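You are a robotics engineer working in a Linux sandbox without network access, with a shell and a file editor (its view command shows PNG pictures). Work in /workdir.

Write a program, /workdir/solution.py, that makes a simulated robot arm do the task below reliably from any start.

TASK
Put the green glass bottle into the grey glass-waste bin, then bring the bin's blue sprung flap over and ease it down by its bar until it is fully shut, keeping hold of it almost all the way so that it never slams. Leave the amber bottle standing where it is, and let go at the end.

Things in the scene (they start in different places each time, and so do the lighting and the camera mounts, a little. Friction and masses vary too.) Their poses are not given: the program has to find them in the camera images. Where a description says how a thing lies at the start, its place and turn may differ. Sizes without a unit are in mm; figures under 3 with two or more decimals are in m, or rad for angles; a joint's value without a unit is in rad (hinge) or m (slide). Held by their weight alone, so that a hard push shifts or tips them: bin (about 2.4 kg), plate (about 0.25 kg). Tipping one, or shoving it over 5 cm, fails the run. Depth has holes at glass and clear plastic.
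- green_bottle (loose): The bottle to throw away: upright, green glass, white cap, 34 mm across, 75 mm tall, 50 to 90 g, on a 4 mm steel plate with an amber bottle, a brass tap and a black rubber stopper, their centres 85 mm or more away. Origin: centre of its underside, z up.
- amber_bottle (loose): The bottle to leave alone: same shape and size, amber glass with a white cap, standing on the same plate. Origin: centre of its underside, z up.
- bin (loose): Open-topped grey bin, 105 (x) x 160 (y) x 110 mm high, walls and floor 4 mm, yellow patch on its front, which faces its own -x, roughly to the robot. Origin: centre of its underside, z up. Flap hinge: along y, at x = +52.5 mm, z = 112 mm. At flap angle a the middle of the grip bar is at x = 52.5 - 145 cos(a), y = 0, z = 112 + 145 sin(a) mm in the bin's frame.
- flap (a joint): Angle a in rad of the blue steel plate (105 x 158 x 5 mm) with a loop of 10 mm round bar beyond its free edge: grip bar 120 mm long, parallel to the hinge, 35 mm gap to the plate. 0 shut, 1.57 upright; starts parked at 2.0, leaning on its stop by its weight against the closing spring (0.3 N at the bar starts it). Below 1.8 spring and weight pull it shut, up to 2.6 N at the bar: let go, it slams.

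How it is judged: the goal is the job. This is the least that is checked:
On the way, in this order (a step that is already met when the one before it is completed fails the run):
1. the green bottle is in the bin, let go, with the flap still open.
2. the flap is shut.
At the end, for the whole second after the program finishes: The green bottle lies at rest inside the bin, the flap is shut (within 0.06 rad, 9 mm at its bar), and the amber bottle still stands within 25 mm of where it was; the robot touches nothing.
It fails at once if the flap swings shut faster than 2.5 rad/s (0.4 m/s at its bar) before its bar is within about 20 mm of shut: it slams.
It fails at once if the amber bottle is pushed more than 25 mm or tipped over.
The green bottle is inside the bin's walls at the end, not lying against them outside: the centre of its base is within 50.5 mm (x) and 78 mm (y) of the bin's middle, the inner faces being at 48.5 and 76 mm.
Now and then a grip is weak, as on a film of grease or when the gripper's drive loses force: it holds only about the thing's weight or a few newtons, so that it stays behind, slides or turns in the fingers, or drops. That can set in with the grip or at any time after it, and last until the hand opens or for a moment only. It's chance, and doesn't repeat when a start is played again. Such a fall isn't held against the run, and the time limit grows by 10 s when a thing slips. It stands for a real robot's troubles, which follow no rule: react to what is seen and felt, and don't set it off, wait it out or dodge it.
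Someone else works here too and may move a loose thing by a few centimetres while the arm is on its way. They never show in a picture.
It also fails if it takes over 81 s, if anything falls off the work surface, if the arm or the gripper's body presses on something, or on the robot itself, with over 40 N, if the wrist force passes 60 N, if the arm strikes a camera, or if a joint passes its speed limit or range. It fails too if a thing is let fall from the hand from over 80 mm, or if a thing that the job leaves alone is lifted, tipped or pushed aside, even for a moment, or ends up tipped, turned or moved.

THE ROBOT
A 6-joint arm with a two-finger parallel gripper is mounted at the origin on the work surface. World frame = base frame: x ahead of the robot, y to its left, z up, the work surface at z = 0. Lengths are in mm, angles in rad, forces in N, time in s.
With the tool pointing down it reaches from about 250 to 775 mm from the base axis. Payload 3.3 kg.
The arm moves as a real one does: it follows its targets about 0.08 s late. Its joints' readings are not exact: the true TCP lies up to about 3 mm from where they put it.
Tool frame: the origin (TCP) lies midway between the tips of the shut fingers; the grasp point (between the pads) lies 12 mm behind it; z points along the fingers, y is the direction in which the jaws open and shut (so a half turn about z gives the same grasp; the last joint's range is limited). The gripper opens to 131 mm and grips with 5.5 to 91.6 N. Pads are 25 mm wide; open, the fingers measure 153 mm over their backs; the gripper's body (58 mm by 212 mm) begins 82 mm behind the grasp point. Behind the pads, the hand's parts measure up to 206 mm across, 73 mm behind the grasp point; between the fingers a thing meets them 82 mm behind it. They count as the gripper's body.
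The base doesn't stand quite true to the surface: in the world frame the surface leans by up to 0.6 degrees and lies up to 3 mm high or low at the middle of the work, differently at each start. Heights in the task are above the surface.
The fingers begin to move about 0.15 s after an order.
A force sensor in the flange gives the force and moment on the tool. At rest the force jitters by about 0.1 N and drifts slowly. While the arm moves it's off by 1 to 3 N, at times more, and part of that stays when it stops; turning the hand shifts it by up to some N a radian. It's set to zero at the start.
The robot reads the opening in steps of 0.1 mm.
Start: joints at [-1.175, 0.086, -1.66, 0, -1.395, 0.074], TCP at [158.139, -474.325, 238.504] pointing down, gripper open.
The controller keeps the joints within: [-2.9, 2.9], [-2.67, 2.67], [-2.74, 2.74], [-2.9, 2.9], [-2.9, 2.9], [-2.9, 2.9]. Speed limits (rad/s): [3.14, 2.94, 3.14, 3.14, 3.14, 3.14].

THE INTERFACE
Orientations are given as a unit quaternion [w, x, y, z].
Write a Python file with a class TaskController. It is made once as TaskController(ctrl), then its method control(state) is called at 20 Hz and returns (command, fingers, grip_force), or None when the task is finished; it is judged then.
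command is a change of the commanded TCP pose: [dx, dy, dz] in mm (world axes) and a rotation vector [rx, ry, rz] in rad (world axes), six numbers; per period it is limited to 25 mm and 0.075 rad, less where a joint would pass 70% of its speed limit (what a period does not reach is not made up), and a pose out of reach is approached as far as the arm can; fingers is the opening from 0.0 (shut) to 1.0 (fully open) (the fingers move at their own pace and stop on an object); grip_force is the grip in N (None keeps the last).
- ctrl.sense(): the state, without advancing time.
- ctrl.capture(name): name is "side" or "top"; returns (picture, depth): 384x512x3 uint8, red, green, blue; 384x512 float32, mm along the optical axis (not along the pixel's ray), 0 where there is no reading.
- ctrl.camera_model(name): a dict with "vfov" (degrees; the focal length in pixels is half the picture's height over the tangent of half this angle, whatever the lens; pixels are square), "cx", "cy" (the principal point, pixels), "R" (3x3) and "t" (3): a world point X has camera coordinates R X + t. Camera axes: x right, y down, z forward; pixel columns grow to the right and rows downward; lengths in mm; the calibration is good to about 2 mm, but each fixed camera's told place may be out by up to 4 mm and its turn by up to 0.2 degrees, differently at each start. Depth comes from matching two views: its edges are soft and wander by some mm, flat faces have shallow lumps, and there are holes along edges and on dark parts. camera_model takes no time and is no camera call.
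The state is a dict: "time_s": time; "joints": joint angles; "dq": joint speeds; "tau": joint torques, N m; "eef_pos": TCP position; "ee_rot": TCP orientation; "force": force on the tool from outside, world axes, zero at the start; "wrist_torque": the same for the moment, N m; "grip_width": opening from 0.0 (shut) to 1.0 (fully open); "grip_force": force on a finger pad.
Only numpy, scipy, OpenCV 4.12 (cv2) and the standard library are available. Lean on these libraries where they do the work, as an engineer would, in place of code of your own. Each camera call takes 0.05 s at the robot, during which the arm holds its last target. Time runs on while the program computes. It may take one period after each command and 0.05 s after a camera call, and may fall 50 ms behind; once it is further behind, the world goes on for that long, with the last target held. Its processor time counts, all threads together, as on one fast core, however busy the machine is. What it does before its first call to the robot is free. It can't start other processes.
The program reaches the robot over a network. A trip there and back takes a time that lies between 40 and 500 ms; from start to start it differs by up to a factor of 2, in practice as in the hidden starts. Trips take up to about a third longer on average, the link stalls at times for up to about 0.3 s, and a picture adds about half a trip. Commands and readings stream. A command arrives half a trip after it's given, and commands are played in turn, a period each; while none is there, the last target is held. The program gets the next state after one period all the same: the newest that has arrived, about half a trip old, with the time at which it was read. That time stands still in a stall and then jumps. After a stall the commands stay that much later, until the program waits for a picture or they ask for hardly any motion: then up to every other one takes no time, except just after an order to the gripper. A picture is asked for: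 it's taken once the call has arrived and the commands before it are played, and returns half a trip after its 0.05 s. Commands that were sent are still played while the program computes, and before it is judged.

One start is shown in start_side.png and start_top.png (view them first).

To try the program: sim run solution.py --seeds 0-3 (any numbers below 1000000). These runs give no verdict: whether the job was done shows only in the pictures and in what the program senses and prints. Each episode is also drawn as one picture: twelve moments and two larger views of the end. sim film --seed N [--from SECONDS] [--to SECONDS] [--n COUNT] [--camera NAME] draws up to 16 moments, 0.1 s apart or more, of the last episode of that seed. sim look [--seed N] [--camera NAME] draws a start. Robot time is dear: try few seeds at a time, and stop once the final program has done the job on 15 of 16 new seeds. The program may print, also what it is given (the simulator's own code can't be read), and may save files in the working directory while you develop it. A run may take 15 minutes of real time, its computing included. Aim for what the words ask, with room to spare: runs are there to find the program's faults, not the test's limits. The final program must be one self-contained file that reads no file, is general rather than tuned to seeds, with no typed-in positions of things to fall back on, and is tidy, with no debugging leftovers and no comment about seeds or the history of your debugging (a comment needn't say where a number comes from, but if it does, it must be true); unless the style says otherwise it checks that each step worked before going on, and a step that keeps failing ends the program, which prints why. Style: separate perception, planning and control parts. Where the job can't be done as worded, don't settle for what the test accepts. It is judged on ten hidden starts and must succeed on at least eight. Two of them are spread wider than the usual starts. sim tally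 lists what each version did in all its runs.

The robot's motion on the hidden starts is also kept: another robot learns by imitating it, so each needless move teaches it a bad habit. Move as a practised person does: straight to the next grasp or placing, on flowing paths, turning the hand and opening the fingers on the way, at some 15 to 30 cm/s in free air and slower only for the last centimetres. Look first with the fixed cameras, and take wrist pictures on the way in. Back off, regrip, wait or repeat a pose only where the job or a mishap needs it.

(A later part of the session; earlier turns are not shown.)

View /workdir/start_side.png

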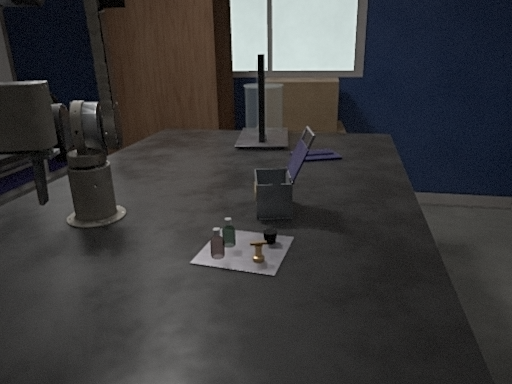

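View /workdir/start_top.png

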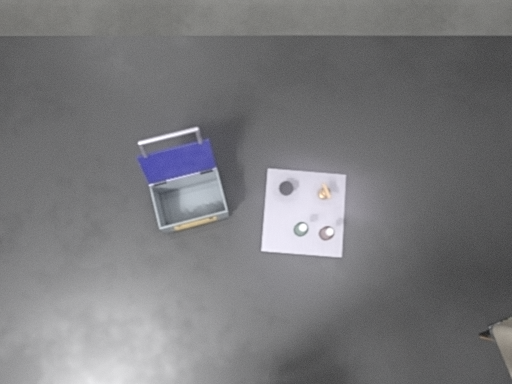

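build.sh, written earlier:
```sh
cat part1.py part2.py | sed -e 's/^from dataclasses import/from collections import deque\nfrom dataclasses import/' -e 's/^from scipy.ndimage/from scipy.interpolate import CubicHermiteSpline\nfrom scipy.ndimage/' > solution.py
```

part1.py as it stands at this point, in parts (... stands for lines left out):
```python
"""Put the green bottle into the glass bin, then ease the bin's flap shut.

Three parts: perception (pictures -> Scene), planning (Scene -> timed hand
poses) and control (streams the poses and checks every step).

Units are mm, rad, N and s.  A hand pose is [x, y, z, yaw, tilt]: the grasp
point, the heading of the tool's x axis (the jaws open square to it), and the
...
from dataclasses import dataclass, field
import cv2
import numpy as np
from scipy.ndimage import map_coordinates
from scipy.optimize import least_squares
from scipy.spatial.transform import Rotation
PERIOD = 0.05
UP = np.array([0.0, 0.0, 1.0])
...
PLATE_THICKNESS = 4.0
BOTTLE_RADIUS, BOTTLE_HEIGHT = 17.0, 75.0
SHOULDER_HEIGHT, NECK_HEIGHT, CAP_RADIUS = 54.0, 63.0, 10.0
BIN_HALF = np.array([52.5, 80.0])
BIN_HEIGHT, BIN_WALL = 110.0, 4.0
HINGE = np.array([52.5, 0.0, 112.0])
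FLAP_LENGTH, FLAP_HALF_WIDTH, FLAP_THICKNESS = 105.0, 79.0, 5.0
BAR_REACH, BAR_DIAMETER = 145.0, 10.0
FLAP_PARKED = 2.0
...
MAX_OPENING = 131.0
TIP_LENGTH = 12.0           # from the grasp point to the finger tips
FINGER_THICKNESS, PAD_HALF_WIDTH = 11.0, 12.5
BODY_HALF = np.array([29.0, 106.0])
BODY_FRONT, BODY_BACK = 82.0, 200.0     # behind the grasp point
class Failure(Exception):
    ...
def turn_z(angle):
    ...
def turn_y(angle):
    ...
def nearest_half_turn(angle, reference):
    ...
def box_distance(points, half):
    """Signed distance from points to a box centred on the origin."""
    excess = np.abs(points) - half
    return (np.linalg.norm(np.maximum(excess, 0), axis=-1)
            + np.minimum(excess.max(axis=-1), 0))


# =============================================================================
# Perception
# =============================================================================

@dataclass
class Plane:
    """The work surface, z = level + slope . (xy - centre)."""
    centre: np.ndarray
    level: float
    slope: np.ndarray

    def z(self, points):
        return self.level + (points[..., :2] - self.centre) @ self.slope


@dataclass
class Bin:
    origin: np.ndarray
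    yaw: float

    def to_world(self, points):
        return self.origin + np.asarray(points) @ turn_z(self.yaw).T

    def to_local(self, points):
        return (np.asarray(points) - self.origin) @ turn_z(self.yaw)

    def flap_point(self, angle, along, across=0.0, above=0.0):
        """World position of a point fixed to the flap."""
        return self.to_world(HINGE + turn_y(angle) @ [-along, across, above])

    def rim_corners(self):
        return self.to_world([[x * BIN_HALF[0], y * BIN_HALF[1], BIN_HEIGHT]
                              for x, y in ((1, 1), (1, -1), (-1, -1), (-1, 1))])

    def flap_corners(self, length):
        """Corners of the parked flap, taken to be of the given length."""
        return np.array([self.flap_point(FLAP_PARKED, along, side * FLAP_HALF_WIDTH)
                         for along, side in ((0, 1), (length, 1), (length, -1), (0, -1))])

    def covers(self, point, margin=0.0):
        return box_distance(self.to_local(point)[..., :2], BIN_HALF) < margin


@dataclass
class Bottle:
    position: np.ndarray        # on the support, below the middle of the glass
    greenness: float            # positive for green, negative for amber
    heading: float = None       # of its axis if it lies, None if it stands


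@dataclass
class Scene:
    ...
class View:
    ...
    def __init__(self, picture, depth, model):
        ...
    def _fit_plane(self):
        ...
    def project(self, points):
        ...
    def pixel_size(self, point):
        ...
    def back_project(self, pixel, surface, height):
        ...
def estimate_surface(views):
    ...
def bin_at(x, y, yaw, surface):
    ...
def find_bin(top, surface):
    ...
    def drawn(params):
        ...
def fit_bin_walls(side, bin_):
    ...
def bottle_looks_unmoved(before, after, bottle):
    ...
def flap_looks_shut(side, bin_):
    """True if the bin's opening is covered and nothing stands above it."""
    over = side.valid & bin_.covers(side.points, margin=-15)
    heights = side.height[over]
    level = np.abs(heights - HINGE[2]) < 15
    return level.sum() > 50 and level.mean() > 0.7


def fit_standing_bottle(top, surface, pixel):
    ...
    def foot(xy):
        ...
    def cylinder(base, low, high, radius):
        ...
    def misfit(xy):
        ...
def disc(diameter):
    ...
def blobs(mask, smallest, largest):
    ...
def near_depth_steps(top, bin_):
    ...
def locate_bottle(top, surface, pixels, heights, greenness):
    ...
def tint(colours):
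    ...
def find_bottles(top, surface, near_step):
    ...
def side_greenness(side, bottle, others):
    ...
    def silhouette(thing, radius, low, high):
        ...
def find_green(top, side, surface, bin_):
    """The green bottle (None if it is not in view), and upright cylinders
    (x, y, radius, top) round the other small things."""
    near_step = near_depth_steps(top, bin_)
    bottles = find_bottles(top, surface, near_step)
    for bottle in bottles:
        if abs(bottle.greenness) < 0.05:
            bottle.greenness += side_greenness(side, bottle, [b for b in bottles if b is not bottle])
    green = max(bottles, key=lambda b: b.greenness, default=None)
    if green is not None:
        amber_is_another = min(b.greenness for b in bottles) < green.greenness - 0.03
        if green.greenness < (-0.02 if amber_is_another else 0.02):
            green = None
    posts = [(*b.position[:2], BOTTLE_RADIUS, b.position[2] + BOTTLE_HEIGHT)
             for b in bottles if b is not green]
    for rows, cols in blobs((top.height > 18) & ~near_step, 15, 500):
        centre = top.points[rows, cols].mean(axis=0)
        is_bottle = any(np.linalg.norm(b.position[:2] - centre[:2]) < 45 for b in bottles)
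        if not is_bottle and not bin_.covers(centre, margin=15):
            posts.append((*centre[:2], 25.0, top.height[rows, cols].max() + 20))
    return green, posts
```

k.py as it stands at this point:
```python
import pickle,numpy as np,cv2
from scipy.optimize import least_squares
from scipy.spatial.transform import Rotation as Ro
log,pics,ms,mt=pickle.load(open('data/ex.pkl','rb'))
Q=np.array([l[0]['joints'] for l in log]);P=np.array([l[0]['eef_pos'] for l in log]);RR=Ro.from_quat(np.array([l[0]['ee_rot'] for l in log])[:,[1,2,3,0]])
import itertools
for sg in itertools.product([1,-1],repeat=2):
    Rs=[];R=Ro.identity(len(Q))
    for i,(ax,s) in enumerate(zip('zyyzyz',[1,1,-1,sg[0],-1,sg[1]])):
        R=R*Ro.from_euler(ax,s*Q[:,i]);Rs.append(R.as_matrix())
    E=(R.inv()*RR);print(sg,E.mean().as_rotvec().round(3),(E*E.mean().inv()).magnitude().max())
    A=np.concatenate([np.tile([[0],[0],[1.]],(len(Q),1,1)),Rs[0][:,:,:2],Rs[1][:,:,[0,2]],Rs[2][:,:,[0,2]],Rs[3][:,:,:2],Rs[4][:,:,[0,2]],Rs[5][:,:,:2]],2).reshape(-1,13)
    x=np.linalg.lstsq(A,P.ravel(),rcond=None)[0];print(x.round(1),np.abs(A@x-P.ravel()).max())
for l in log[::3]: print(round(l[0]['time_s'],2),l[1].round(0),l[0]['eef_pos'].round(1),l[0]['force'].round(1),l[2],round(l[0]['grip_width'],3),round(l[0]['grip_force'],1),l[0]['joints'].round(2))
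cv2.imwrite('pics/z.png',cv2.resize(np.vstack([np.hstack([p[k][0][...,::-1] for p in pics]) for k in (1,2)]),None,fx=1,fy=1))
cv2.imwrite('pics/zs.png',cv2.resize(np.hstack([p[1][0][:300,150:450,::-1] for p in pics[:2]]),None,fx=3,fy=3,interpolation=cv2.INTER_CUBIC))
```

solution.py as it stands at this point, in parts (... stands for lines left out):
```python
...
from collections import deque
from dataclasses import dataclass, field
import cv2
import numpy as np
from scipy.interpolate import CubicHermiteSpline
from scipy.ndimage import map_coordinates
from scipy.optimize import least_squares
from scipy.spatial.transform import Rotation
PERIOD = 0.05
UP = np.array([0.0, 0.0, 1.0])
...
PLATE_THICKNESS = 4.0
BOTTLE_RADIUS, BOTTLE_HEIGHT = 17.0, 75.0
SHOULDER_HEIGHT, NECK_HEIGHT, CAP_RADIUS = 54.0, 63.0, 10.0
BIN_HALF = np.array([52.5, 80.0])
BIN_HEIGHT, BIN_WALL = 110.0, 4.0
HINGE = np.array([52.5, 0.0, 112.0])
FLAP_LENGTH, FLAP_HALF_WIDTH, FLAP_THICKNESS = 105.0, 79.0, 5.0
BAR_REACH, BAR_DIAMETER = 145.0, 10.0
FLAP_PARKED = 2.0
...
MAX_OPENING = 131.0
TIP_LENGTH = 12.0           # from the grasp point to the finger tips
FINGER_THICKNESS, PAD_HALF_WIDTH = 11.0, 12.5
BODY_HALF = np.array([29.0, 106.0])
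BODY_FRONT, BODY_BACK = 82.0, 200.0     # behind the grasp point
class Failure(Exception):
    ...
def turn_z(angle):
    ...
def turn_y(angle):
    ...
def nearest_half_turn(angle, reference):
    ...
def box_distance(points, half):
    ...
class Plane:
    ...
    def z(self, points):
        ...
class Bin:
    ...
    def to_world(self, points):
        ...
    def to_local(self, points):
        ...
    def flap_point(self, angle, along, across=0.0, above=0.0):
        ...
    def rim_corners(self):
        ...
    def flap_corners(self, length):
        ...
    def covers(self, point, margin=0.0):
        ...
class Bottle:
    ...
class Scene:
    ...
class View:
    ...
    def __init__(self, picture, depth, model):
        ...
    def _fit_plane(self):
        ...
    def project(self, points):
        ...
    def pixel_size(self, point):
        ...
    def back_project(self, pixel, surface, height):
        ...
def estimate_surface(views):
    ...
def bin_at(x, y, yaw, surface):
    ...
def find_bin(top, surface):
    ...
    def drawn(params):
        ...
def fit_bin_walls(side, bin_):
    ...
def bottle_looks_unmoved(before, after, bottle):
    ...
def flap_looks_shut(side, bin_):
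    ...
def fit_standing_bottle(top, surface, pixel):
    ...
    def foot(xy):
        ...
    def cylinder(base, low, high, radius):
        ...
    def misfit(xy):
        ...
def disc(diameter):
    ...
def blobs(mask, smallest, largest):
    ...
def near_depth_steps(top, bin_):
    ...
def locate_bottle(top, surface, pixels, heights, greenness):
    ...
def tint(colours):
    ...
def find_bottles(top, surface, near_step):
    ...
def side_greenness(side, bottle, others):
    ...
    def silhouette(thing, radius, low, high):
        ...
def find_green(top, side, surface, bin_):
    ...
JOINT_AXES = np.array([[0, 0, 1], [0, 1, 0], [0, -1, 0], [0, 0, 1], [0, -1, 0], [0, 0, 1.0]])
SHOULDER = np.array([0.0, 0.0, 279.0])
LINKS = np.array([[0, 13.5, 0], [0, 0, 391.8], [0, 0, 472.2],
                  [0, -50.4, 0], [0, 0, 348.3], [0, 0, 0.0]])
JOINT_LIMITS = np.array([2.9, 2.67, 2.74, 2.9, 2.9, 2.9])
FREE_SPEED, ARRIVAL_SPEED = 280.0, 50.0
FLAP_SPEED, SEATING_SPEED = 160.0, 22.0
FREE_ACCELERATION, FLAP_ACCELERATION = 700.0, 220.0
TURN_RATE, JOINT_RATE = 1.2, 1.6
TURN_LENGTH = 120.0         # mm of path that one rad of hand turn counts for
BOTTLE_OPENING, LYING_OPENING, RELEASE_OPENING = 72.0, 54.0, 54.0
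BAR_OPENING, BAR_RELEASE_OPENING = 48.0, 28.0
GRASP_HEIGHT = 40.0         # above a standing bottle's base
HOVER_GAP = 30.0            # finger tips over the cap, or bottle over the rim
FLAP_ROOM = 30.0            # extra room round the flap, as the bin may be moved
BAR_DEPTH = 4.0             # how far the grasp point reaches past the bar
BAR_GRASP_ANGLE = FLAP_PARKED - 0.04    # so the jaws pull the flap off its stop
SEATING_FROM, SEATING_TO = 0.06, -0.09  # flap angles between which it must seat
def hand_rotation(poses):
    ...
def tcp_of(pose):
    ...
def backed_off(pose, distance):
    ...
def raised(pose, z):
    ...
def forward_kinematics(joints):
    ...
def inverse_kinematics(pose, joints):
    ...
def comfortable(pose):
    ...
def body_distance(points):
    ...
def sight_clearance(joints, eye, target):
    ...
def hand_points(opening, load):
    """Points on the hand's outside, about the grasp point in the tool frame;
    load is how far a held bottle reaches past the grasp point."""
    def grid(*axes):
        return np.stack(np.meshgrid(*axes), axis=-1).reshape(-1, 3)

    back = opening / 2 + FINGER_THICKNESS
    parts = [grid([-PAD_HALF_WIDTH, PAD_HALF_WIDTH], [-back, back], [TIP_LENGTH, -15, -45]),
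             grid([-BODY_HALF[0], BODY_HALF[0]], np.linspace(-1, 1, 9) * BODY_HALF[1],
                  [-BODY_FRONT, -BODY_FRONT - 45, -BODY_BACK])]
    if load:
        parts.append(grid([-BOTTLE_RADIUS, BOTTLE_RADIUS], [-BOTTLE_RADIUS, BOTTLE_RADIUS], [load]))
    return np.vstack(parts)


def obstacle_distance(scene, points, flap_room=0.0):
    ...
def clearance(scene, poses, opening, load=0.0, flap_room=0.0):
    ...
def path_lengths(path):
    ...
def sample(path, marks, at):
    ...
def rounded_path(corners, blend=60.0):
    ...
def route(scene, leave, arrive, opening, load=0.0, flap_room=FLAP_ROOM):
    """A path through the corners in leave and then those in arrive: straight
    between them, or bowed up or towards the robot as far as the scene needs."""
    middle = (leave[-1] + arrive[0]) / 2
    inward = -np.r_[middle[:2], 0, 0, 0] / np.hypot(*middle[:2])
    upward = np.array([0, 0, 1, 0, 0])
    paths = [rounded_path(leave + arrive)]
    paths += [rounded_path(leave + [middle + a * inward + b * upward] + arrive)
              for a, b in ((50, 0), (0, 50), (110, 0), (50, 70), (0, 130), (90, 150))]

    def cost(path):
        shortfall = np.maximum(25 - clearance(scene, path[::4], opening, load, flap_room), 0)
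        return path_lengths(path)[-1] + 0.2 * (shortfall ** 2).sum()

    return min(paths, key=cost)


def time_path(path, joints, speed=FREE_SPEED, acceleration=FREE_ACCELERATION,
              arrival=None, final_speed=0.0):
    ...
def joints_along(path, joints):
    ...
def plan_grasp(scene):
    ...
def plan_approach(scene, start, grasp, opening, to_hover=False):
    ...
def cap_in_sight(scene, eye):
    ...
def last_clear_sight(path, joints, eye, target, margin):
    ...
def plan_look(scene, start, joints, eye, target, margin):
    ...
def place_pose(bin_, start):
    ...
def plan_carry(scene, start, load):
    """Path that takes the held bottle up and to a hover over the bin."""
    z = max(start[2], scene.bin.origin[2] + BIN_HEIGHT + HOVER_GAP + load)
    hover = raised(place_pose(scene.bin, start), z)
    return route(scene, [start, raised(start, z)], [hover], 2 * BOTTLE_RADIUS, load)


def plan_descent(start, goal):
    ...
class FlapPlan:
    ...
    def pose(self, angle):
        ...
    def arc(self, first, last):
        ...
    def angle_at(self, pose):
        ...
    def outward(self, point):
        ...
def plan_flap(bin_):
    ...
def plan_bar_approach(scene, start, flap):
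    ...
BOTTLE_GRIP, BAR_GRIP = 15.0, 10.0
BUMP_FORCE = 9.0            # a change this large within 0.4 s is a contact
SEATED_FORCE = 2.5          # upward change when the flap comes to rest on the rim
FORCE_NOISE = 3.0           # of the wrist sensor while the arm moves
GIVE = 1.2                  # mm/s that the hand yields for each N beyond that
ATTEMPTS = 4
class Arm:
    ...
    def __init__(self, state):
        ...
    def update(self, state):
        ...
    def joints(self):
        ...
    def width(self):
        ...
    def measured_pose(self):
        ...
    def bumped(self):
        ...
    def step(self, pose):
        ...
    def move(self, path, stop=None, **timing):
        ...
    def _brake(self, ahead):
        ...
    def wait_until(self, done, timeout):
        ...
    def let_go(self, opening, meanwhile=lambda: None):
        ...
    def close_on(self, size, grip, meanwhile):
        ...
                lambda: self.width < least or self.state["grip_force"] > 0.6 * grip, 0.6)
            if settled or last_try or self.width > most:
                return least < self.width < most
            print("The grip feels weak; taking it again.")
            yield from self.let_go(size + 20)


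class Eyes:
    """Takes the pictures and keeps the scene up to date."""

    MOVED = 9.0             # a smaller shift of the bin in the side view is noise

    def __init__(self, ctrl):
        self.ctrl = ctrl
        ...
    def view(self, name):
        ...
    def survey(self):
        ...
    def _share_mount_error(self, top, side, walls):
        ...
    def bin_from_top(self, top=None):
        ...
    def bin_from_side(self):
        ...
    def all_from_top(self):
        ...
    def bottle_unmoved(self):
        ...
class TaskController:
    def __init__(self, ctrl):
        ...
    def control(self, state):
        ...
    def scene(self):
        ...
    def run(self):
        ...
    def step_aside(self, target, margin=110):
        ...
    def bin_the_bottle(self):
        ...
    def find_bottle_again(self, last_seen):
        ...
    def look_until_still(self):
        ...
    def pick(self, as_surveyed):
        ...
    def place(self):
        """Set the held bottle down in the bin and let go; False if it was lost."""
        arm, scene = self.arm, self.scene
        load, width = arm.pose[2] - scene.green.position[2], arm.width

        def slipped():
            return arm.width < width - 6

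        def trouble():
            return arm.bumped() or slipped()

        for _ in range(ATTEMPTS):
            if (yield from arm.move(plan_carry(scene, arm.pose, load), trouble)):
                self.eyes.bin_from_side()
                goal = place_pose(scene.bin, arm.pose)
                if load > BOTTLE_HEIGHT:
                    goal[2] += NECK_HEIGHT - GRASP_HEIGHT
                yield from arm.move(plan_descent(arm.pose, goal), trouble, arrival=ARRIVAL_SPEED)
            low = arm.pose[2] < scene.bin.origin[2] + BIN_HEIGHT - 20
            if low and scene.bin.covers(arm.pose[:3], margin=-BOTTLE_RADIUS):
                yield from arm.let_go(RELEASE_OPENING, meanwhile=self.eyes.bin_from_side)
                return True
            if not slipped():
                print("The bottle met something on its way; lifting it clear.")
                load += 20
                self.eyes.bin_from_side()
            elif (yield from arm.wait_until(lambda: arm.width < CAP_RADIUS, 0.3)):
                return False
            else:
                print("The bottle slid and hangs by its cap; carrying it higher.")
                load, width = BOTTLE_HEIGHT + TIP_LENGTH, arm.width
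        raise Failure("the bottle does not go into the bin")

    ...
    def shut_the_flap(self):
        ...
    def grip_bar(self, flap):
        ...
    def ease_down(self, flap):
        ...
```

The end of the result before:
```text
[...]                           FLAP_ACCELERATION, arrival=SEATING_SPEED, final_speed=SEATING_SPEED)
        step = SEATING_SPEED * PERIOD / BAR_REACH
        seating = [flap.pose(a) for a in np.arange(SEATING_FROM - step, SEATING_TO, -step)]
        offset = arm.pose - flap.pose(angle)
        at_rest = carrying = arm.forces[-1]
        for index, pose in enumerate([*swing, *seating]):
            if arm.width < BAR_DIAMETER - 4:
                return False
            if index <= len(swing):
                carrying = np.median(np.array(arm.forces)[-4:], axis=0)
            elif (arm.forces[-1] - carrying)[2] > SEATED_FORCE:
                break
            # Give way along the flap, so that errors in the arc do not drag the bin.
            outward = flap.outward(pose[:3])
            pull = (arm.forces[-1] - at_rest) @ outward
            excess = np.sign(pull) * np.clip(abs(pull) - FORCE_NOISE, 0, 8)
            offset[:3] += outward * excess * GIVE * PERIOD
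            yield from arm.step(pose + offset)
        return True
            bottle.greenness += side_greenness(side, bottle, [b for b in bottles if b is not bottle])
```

```bash
cd /workdir; python3 - <<'E'
def rep(a,b):
    global s
    assert a in s,a
    s=s.replace(a,b)
s=open('part2.py').read()
i=s.index("class Eyes");j=s.index("class TaskController");eyes=s[i:j];s=s[:i]+s[j:]
rep("load, width = arm.pose[2] - scene.green.position[2], arm.width","load, width, spare = arm.pose[2] - scene.green.position[2], arm.width, 0.0")
rep("plan_carry(scene, arm.pose, load), trouble","plan_carry(scene, arm.pose, load + spare), trouble")
rep('''                if load > BOTTLE_HEIGHT:
                    goal[2] += NECK_HEIGHT - GRASP_HEIGHT
''','''                if load > BOTTLE_HEIGHT:    # it hangs by its cap
                    goal[2] += BOTTLE_HEIGHT - GRASP_HEIGHT
''')
rep("low = arm.pose[2] < scene.bin.origin[2] + BIN_HEIGHT - 20","low = arm.pose[2] - load < scene.bin.origin[2] + BIN_HEIGHT / 2")
rep("load += 20","spare += 20")
rep("load is how far a held bottle reaches past the grasp point","load is how far a held bottle reaches beyond the grasp point")
open('part2.py','w').write(s)
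s=open('part1.py').read()
rep("below the middle of the glass","below the bottle's middle")
rep("into the glass bin, then","into the glass-waste bin, then")
rep('''            bottle.greenness += side_greenness(side, bottle, [b for b in bottles if b is not bottle])
''','''            others = [b for b in bottles if b is not bottle]
            bottle.greenness += side_greenness(side, bottle, others)
''')
rep('''    """True if the bin's opening is covered and nothing stands above it."""''','''    """True if what is seen over the bin's opening is level with its rim."""''')
s+="\n\n"+eyes.rstrip()+"\n"
open('part1.py','w').write(s)
E
sh build.sh; cat > t7.py <<'E'
import pickle,glob
from solution import *
np.set_printoptions(suppress=True,precision=2,linewidth=170)
class C:
    def __init__(s,d): s.d=d
    def camera_model(s,n): return s.d['models'][n]
    def capture(s,n): return [p for p in s.d['pics'] if p[0]==n][0][3]
seen=set();scenes=[]
def plan(sc,arm,v=True):
    g,o=plan_grasp(sc);p=plan_approach(sc,arm.pose,g,o,True);q=joints_along(p[::5],arm.joints)[-1]
    c=plan_carry(sc,g,40);Qc=joints_along(c[::5],q);f=plan_flap(sc.bin);b=plan_bar_approach(sc,place_pose(sc.bin,c[-1]),f)
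    Qb=joints_along(b[::5],Qc[-1]);Qa=joints_along(f.arc(1.96,-.09),Qb[-1]);Q=np.vstack([Qc,Qb,Qa])
    L=lambda p:np.linalg.norm(np.diff(p[:,:3],axis=0),axis=1).sum()
    return np.r_[g[3]-sc.bin.yaw,clearance(sc,g[None],o),L(p)/np.linalg.norm((p[-1]-p[0])[:3]),clearance(sc,p,o).min(),c[:,2].max(),clearance(sc,c,34,40).min(),clearance(sc,b[:-12],48).min(),f.first_lean,f.last_lean,(JOINT_LIMITS-abs(Q)).min(),Q[:,4].max()]
for f in sorted(glob.glob('data/r_*')):
    d=pickle.load(open(f,'rb'));e=Eyes(C(d));e.survey();sc=e.scene;k=tuple(sc.bin.origin.round())
    if k in seen: continue
    seen.add(k);arm=Arm(d['log'][0][0]);scenes.append(sc);print(sc.bin.origin.round(),cap_in_sight(sc,e.first_side.eye),plan(sc,arm))
rng=np.random.default_rng(1);R=[]
for i in range(150):
    sc=scenes[i%len(scenes)];sh=np.r_[rng.uniform(-55,55,2),0]
    n=Scene(sc.surface,Bin(sc.bin.origin+sh,sc.bin.yaw+rng.uniform(-.25,.25)),Bottle(sc.green.position+sh,1),[(p[0]+sh[0],p[1]+sh[1],*p[2:]) for p in sc.posts])
    try: R.append(plan(n,arm))
    except Failure as e: print(n.bin,e)
R=np.array(R);print(R.min(0));print(R.max(0))
E
python3 t7.py
```

```text
[575. 176.   3.] True [ -0.17  20.87   1.02  29.62 240.49  25.29  18.     0.     0.8    0.35  -0.69]
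[434. -41.  -1.] True [  0.    42.17   1.1   41.44 309.37  31.5   18.     0.     0.45   0.19  -0.74]
[ 568. -109.   -2.] True [  0.    29.52   1.02  29.65 178.5   30.    18.     0.     0.5    0.46  -0.51]
[501.  90.   2.] True [ -0.87  19.68   1.03  41.39 181.64  15.72  18.     0.     0.55   0.21  -0.63]
[ 594. -279.   -2.] True [  0.    17.35   1.02  29.49 236.29  18.47  18.     0.1    0.6    0.64  -0.48]
[424.  46.   1.] True [  0.    42.58   1.03  42.58 180.67  30.    18.     0.     0.3    0.22  -0.85]
[439. 129.   1.] True [  0.    16.66   1.03  50.39 180.96  30.    18.     0.     0.4    0.21  -0.76]
[ 546. -128.   -1.] True [  0.52  18.42   1.02  30.69 178.84  21.99  18.     0.     0.45   0.4   -0.52]
[545. 176.   0.] True [ -0.87  18.68   1.03  39.18 240.28  18.36  18.     0.     0.5    0.36  -0.48]
[ 634. -224.   -0.] True [ -0.52  15.5    1.02  37.53 179.62  15.5   18.     0.1    0.8    0.67  -0.63]
[500. 176.   2.] True [ -0.7   20.4    1.03  47.02 182.07  22.37  18.     0.     0.75   0.2   -0.71]
[ 622. -215.    0.] True [  0.    37.55   1.02  46.2  180.32  30.    18.     0.1    0.5    0.65  -0.49]
[ 447. -102.    1.] False [  0.    21.52   1.02  41.05 181.47  30.    18.     0.     0.4    0.2   -0.69]
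[595.  67.   0.] True [  0.7   20.25   1.02  30.14 180.11  26.17  18.     0.     0.6    0.36  -0.48]
[601. 121.  -1.] True [  0.    44.06   1.02  44.06 179.38  30.    18.     0.     0.8    0.3   -0.56]
[639. -87.   1.] True [ -0.17  21.39   1.02  30.62 238.33  15.12  18.     0.     0.6    0.61  -0.5 ]
[ 569. -172.    2.] True [  0.    23.06   1.02  39.95 181.97  24.84  18.     0.     0.5    0.49  -0.5 ]
[498. 222.   2.] True [  0.    20.68   1.03  38.15 181.68  26.51  18.     0.     0.75   0.21  -0.67]
[ 565. -136.    1.] True [  0.52  18.4    1.02  45.21 181.48  26.    18.     0.     0.45   0.44  -0.51]
[ -1.05  15.5    1.02  24.37 177.57  13.88  18.     0.     0.2    0.18  -0.93]
[  1.05  44.23   1.12  50.39 312.94  31.5   18.     0.2    0.8    0.96  -0.47]
```

```bash
cd /workdir; python3 - <<'E'
def rep(a,b):
    global s
    assert a in s,a
    s=s.replace(a,b)
s=open('part2.py').read()
rep("middle = (leave[-1] + arrive[0]) / 2","middle = 0.4 * leave[-1] + 0.6 * arrive[0]")
rep("((50, 0), (0, 50), (110, 0), (50, 70), (0, 130), (90, 150))]","((30, 0), (60, 0), (110, 0), (0, 50), (50, 70), (0, 130), (90, 150))]")
rep('''        return path_lengths(path)[-1] + 0.2 * (shortfall ** 2).sum()''','''        return path_lengths(path)[-1] + path[:, 2].max() + 0.2 * (shortfall ** 2).sum()''')
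rep('''    return route(scene, [start, raised(start, z)], [hover], 2 * BOTTLE_RADIUS, load)''','''    return route(scene, [start, raised(start, z)], [hover], 2 * BOTTLE_RADIUS, load,
                 flap_room=FLAP_ROOM / 2)''')
open('part2.py','w').write(s)
E
sh build.sh; python3 t7.py | tail -21; sim run solution.py --seeds 100-107
```

```text
[575. 176.   3.] True [ -0.17  20.87   1.02  29.62 183.04  25.29  18.     0.     0.8    0.35  -0.69]
[434. -41.  -1.] True [  0.    42.17   1.05  39.68 179.2   30.    18.     0.     0.45   0.19  -0.74]
[ 568. -109.   -2.] True [  0.    29.52   1.02  29.65 178.5   30.    18.     0.     0.5    0.46  -0.51]
[501.  90.   2.] True [ -0.87  19.68   1.03  41.39 181.64  15.72  18.     0.     0.55   0.21  -0.63]
[ 594. -279.   -2.] True [  0.    17.35   1.02  29.49 177.57  18.57  18.     0.1    0.6    0.64  -0.48]
[424.  46.   1.] True [  0.    42.58   1.03  42.58 180.67  30.    18.     0.     0.3    0.22  -0.85]
[439. 129.   1.] True [  0.    16.66   1.03  50.39 180.96  30.    18.     0.     0.4    0.21  -0.76]
[ 546. -128.   -1.] True [  0.52  18.42   1.02  30.69 178.84  21.99  18.     0.     0.45   0.4   -0.52]
[545. 176.   0.] True [ -0.87  18.68   1.03  39.18 180.4   18.35  18.     0.     0.5    0.36  -0.48]
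[ 634. -224.   -0.] True [ -0.52  15.5    1.02  37.53 179.62  15.5   18.     0.1    0.8    0.67  -0.63]
[500. 176.   2.] True [ -0.7   20.4    1.03  47.02 182.07  22.37  18.     0.     0.75   0.2   -0.71]
[ 622. -215.    0.] True [  0.    37.55   1.02  46.2  180.32  30.    18.     0.1    0.5    0.65  -0.49]
[ 447. -102.    1.] False [  0.    21.52   1.02  41.05 181.47  30.    18.     0.     0.4    0.2   -0.69]
[595.  67.   0.] True [  0.7   20.25   1.02  30.14 180.11  26.17  18.     0.     0.6    0.36  -0.48]
[601. 121.  -1.] True [  0.    44.06   1.02  44.06 179.38  30.    18.     0.     0.8    0.3   -0.56]
[639. -87.   1.] True [ -0.17  21.39   1.02  30.62 180.96  15.12  18.     0.     0.6    0.61  -0.5 ]
[ 569. -172.    2.] True [  0.    23.06   1.02  39.95 181.97  24.84  18.     0.     0.5    0.49  -0.5 ]
[498. 222.   2.] True [  0.    20.68   1.03  38.15 181.68  26.51  18.     0.     0.75   0.21  -0.67]
[ 565. -136.    1.] True [  0.52  18.4    1.02  45.21 181.48  26.    18.     0.     0.45   0.44  -0.51]
[ -1.05  15.5    1.02  28.76 177.57  13.88  18.     0.     0.2    0.18  -0.93]
[  1.05  44.23   1.12  50.39 240.42  31.5   18.     0.2    0.8    0.96  -0.47]
seed 100: ran (17.25 s)
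  peaks (forces smoothed over 0.04 s; joint_speed as a share of its limit): {'wrist_N': 13.68, 'joint_speed': 0.47}
  printed:
    Done: the green bottle is in the bin and the flap is shut.
seed 101: ran (18.64 s)
  peaks (forces smoothed over 0.04 s; joint_speed as a share of its limit): {'wrist_N': 12.19, 'joint_speed': 0.38}
  printed:
    Done: the green bottle is in the bin and the flap is shut.
seed 102: ran (16.8 s)
  peaks (forces smoothed over 0.04 s; joint_speed as a share of its limit): {'wrist_N': 11.12, 'joint_speed': 0.43}; upsets: ['bin was moved 26 mm at 5.5 s']
  printed:
    Done: the green bottle is in the bin and the flap is shut.
seed 103: ran (17.11 s)
  peaks (forces smoothed over 0.04 s; joint_speed as a share of its limit): {'wrist_N': 10.58, 'joint_speed': 0.43}; upsets: ['bin was moved 18 mm at 1.9 s']
  printed:
    Done: the green bottle is in the bin and the flap is shut.
seed 104: ran (16.98 s)
  peaks (forces smoothed over 0.04 s; joint_speed as a share of its limit): {'wrist_N': 14.13, 'joint_speed': 0.44}
  printed:
    Done: the green bottle is in the bin and the flap is shut.
seed 105: ran (17.96 s)
  peaks (forces smoothed over 0.04 s; joint_speed as a share of its limit): {'wrist_N': 12.5, 'joint_speed': 0.42}; upsets: ['bin was moved 29 mm at 6.3 s']
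  printed:
    Done: the green bottle is in the bin and the flap is shut.
seed 106: ran (17.98 s)
  peaks (forces smoothed over 0.04 s; joint_speed as a share of its limit): {'wrist_N': 14.51, 'joint_speed': 0.39}
  printed:
    Done: the green bottle is in the bin and the flap is shut.
seed 107: ran (16.5 s)
  peaks (forces smoothed over 0.04 s; joint_speed as a share of its limit): {'wrist_N': 11.32, 'joint_speed': 0.41}
  printed:
    Done: the green bottle is in the bin and the flap is shut.
seed 100 drawn, picture: /workdir/pics/film_45_100.png
seed 101 drawn, picture: /workdir/pics/film_45_101.png
seed 102 drawn, picture: /workdir/pics/film_45_102.png
seed 103 drawn, picture: /workdir/pics/film_45_103.png
seed 104 drawn, picture: /workdir/pics/film_45_104.png
seed 105 drawn, picture: /workdir/pics/film_45_105.png
seed 106 drawn, picture: /workdir/pics/film_45_106.png
seed 107 drawn, picture: /workdir/pics/film_45_107.png
8 run
```

```bash
cd /workdir; sim run solution.py --seeds 108-115 | grep -v drawn; python3 - <<'E'
import cv2,glob,numpy as np
T=[]
for s in range(100,116):
    im=cv2.imread(sorted(glob.glob(f'pics/film_*_{s}.png'))[-1]);a=im[760:1060,90:510].copy();cv2.putText(a,str(s),(5,20),0,.7,(0,255,255),2);T.append(a)
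cv2.imwrite('pics/z.png',np.vstack([np.hstack(T[i:i+4]) for i in (0,4,8,12)]))
E
sim tally; sim film --seed 105 --from 10.5 --to 16.5 --n 16
```

View /workdir/pics/z.png

```text
seed 108: ran (16.92 s)
  peaks (forces smoothed over 0.04 s; joint_speed as a share of its limit): {'wrist_N': 12.37, 'joint_speed': 0.41}; upsets: ['bin was moved 27 mm at 5.5 s']
  printed:
    Done: the green bottle is in the bin and the flap is shut.
seed 109: ran (18.49 s)
  peaks (forces smoothed over 0.04 s; joint_speed as a share of its limit): {'wrist_N': 13.16, 'joint_speed': 0.38}
  printed:
    Done: the green bottle is in the bin and the flap is shut.
seed 110: ran (16.62 s)
  peaks (forces smoothed over 0.04 s; joint_speed as a share of its limit): {'wrist_N': 8.26, 'joint_speed': 0.4}
  printed:
    Done: the green bottle is in the bin and the flap is shut.
seed 111: ran (16.25 s)
  peaks (forces smoothed over 0.04 s; joint_speed as a share of its limit): {'wrist_N': 9.65, 'joint_speed': 0.4}
  printed:
    Done: the green bottle is in the bin and the flap is shut.
seed 112: ran (16.62 s)
  peaks (forces smoothed over 0.04 s; joint_speed as a share of its limit): {'wrist_N': 10.29, 'joint_speed': 0.44}
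  printed:
    Done: the green bottle is in the bin and the flap is shut.
seed 113: ran (21.8 s)
  peaks (forces smoothed over 0.04 s; joint_speed as a share of its limit): {'wrist_N': 14.21, 'joint_speed': 0.41}
  printed:
    The bottle slipped; looking for it.
    Done: the green bottle is in the bin and the flap is shut.
seed 114: ran (17.65 s)
  peaks (forces smoothed over 0.04 s; joint_speed as a share of its limit): {'wrist_N': 9.59, 'joint_speed': 0.4}
  printed:
    Done: the green bottle is in the bin and the flap is shut.
seed 115: ran (17.69 s)
  peaks (forces smoothed over 0.04 s; joint_speed as a share of its limit): {'wrist_N': 13.74, 'joint_speed': 0.43}
  printed:
    Done: the green bottle is in the bin and the flap is shut.
8 run
version 1, cap.py: 2 runs, on seeds 0-1; peak wrist force 0 N, highest fall 0 mm, largest shift of a thing to be left alone 0 mm
version 2, cap.py: 10 runs, on seeds 2-11; peak wrist force 0 N, highest fall 0 mm, largest shift of a thing to be left alone 0 mm
version 3, ex.py: 1 runs, on seeds 0; peak wrist force 1 N, highest fall 0 mm, largest shift of a thing to be left alone 0 mm
version 4, dev.py: 2 runs, on seeds 0-1; peak wrist force 16 N, highest fall 0 mm, largest shift of a thing to be left alone 0 mm
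version 5, dev.py: 8 runs, on seeds 2-9; peak wrist force 14 N, highest fall 0 mm, largest shift of a thing to be left alone 0 mm
version 6, dev.py: 6 runs, on seeds 10-15; peak wrist force 17 N, highest fall 0 mm, largest shift of a thing to be left alone 0 mm
version 7, drop1.py: 3 runs, on seeds 4,12,15; peak wrist force 32 N, highest fall 129 mm, largest shift of a thing to be left alone 0 mm
version 8, drop1.py: 2 runs, on seeds 4,15; peak wrist force 13 N, highest fall 112 mm, largest shift of a thing to be left alone 0 mm
version 9, drop2.py: 1 runs, on seeds 16; peak wrist force 14 N, highest fall 6 mm, largest shift of a thing to be left alone 0 mm
version 10, drop3.py: 1 runs, on seeds 17; peak wrist force 12 N, highest fall 117 mm, largest shift of a thing to be left alone 0 mm
version 11, drop4.py: 1 runs, on seeds 18; peak wrist force 11 N, highest fall 0 mm, largest shift of a thing to be left alone 0 mm
version 12, solution.py as it stands: 16 runs, on seeds 100-115; peak wrist force 14 N, highest fall 1 mm, largest shift of a thing to be left alone 0 mm
picture: /workdir/pics/part_2_105.png
```

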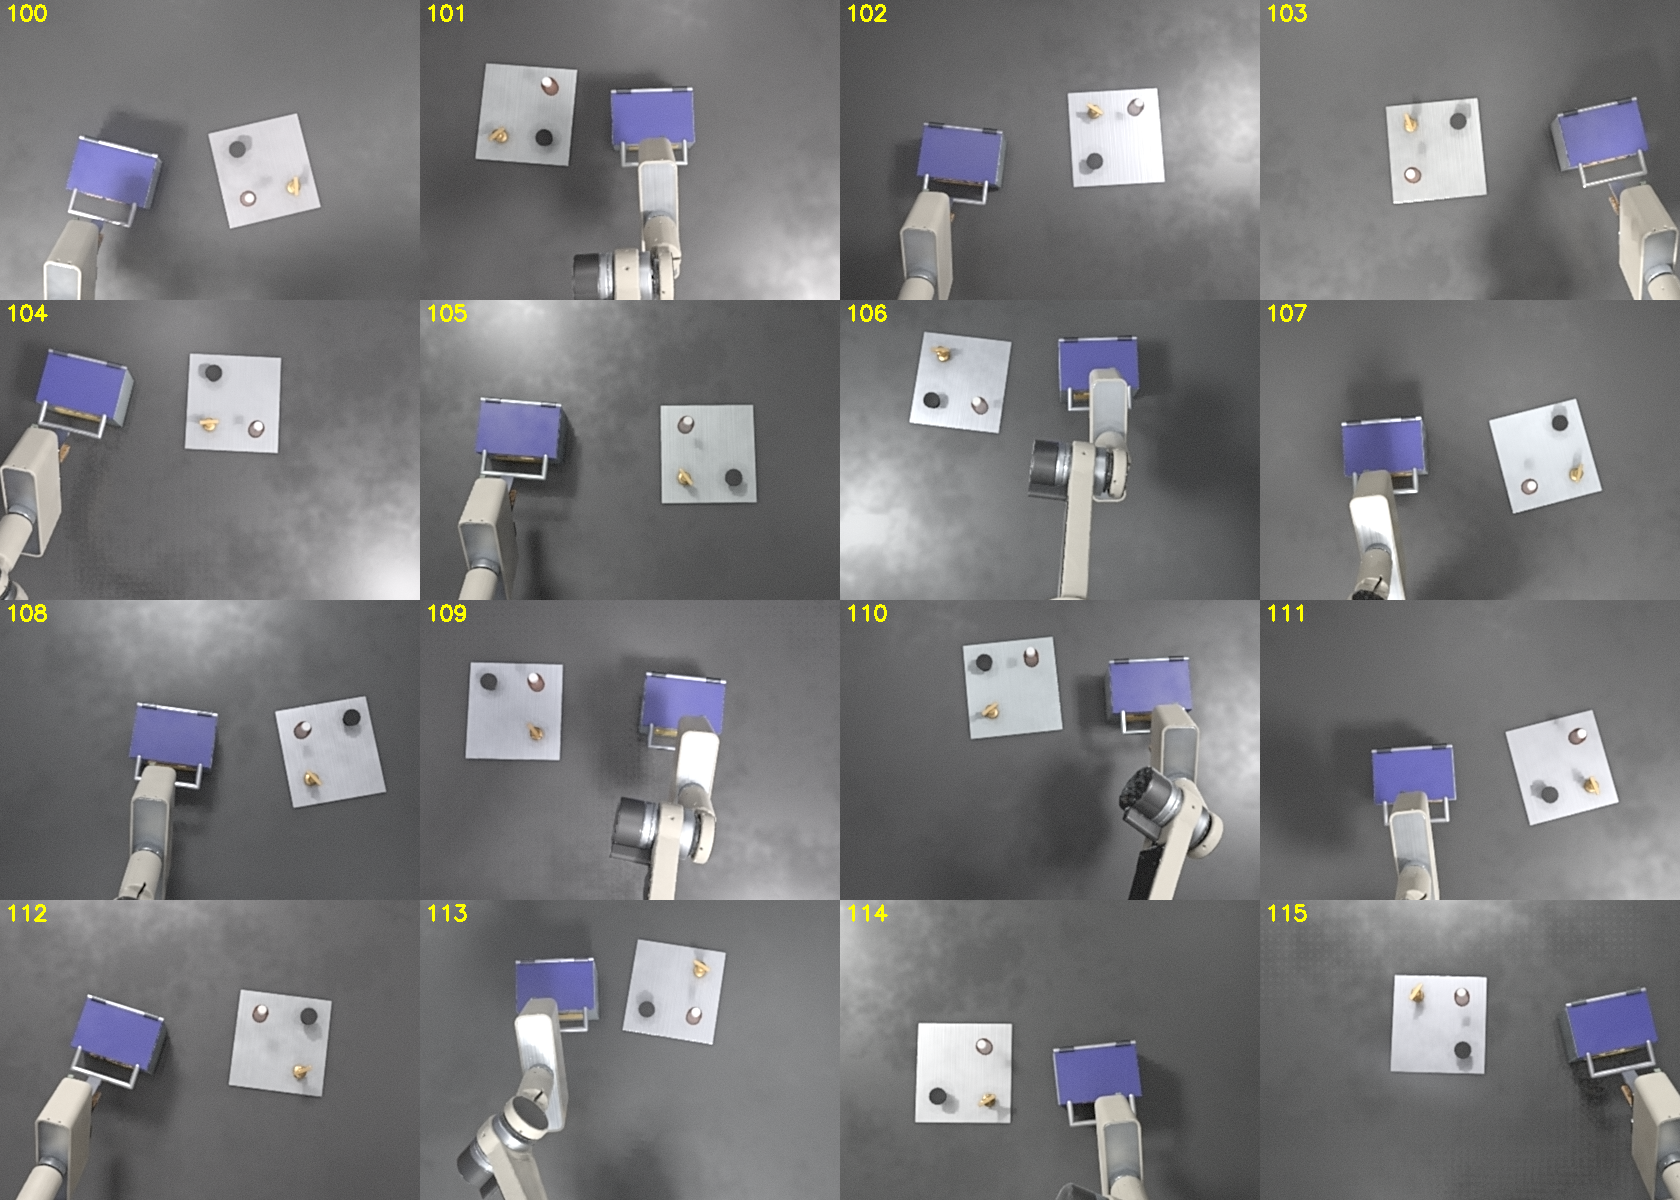

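```bash
cd /workdir; sim film --seed 113 --from 3.6 --to 12.6 --n 16; python3 -m py_compile solution.py; grep -nE "seed|pickle|open\(" solution.py; wc -l solution.py; mkdir -p devel; mv cap.py ex.py k.py p.py v.py t?.py nd.py lg.py inj.py drop?.py dev.py devtail.py part?.py build.sh devel/; ls
```

View /workdir/pics/part_2_105.png

View /workdir/pics/part_3_113.png

```text
picture: /workdir/pics/part_3_113.png
1189 solution.py
__pycache__
data
devel
pics
solution.py
start_side.png
start_top.png
```

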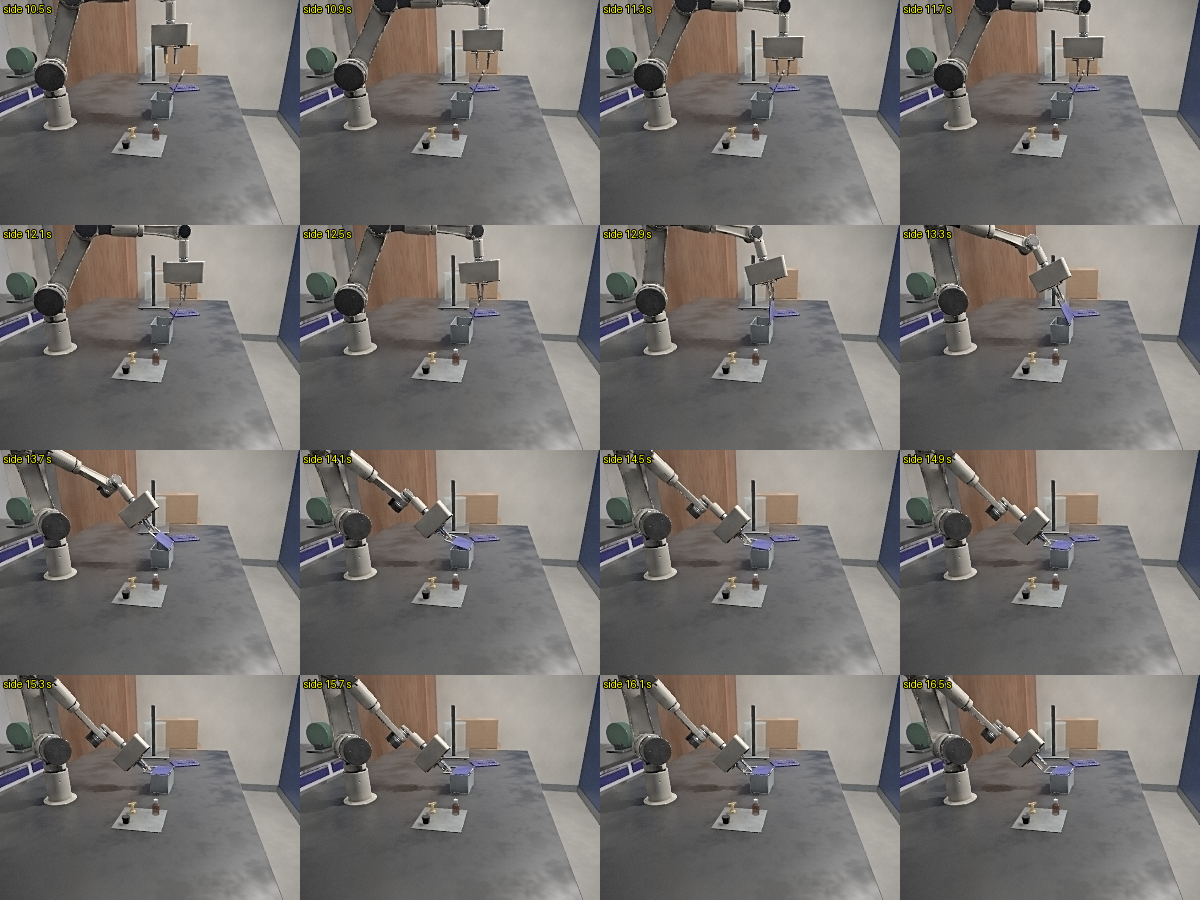

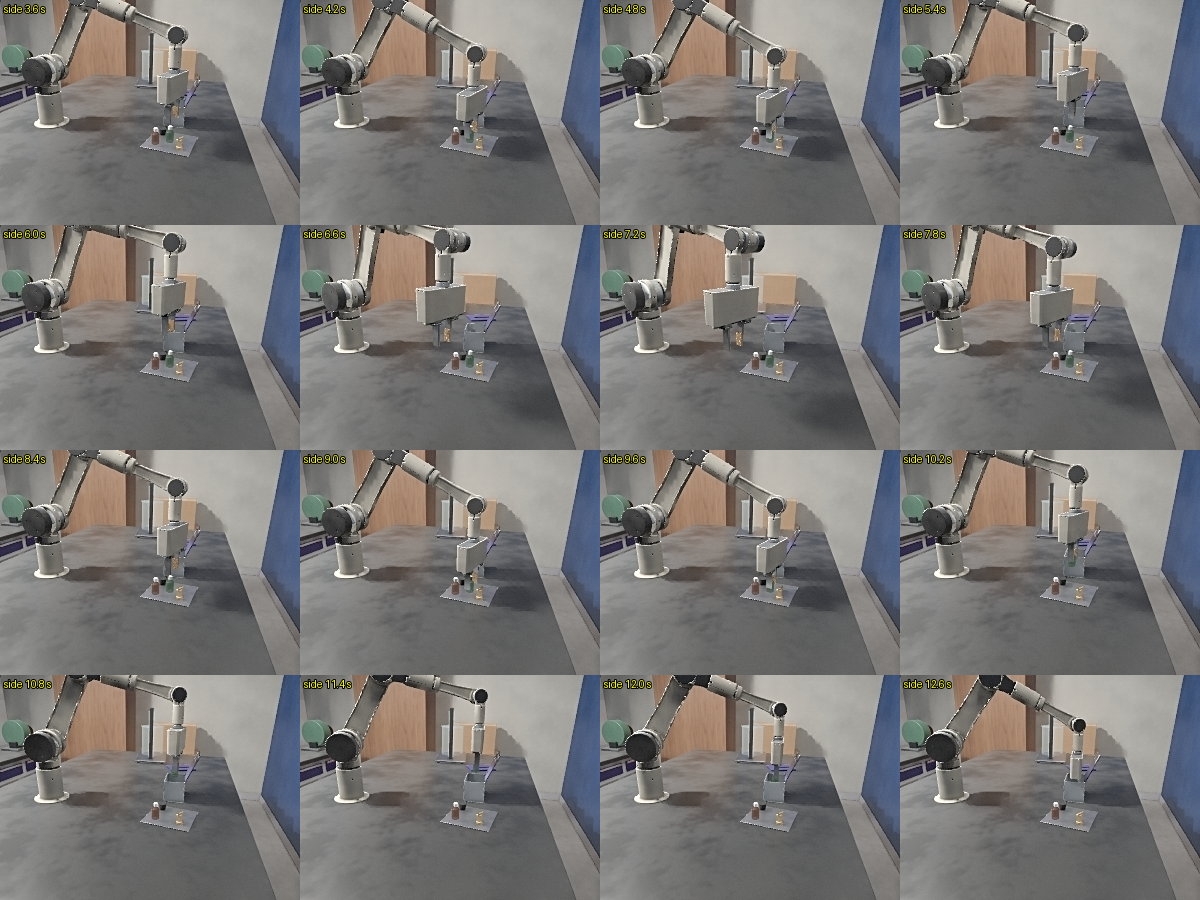

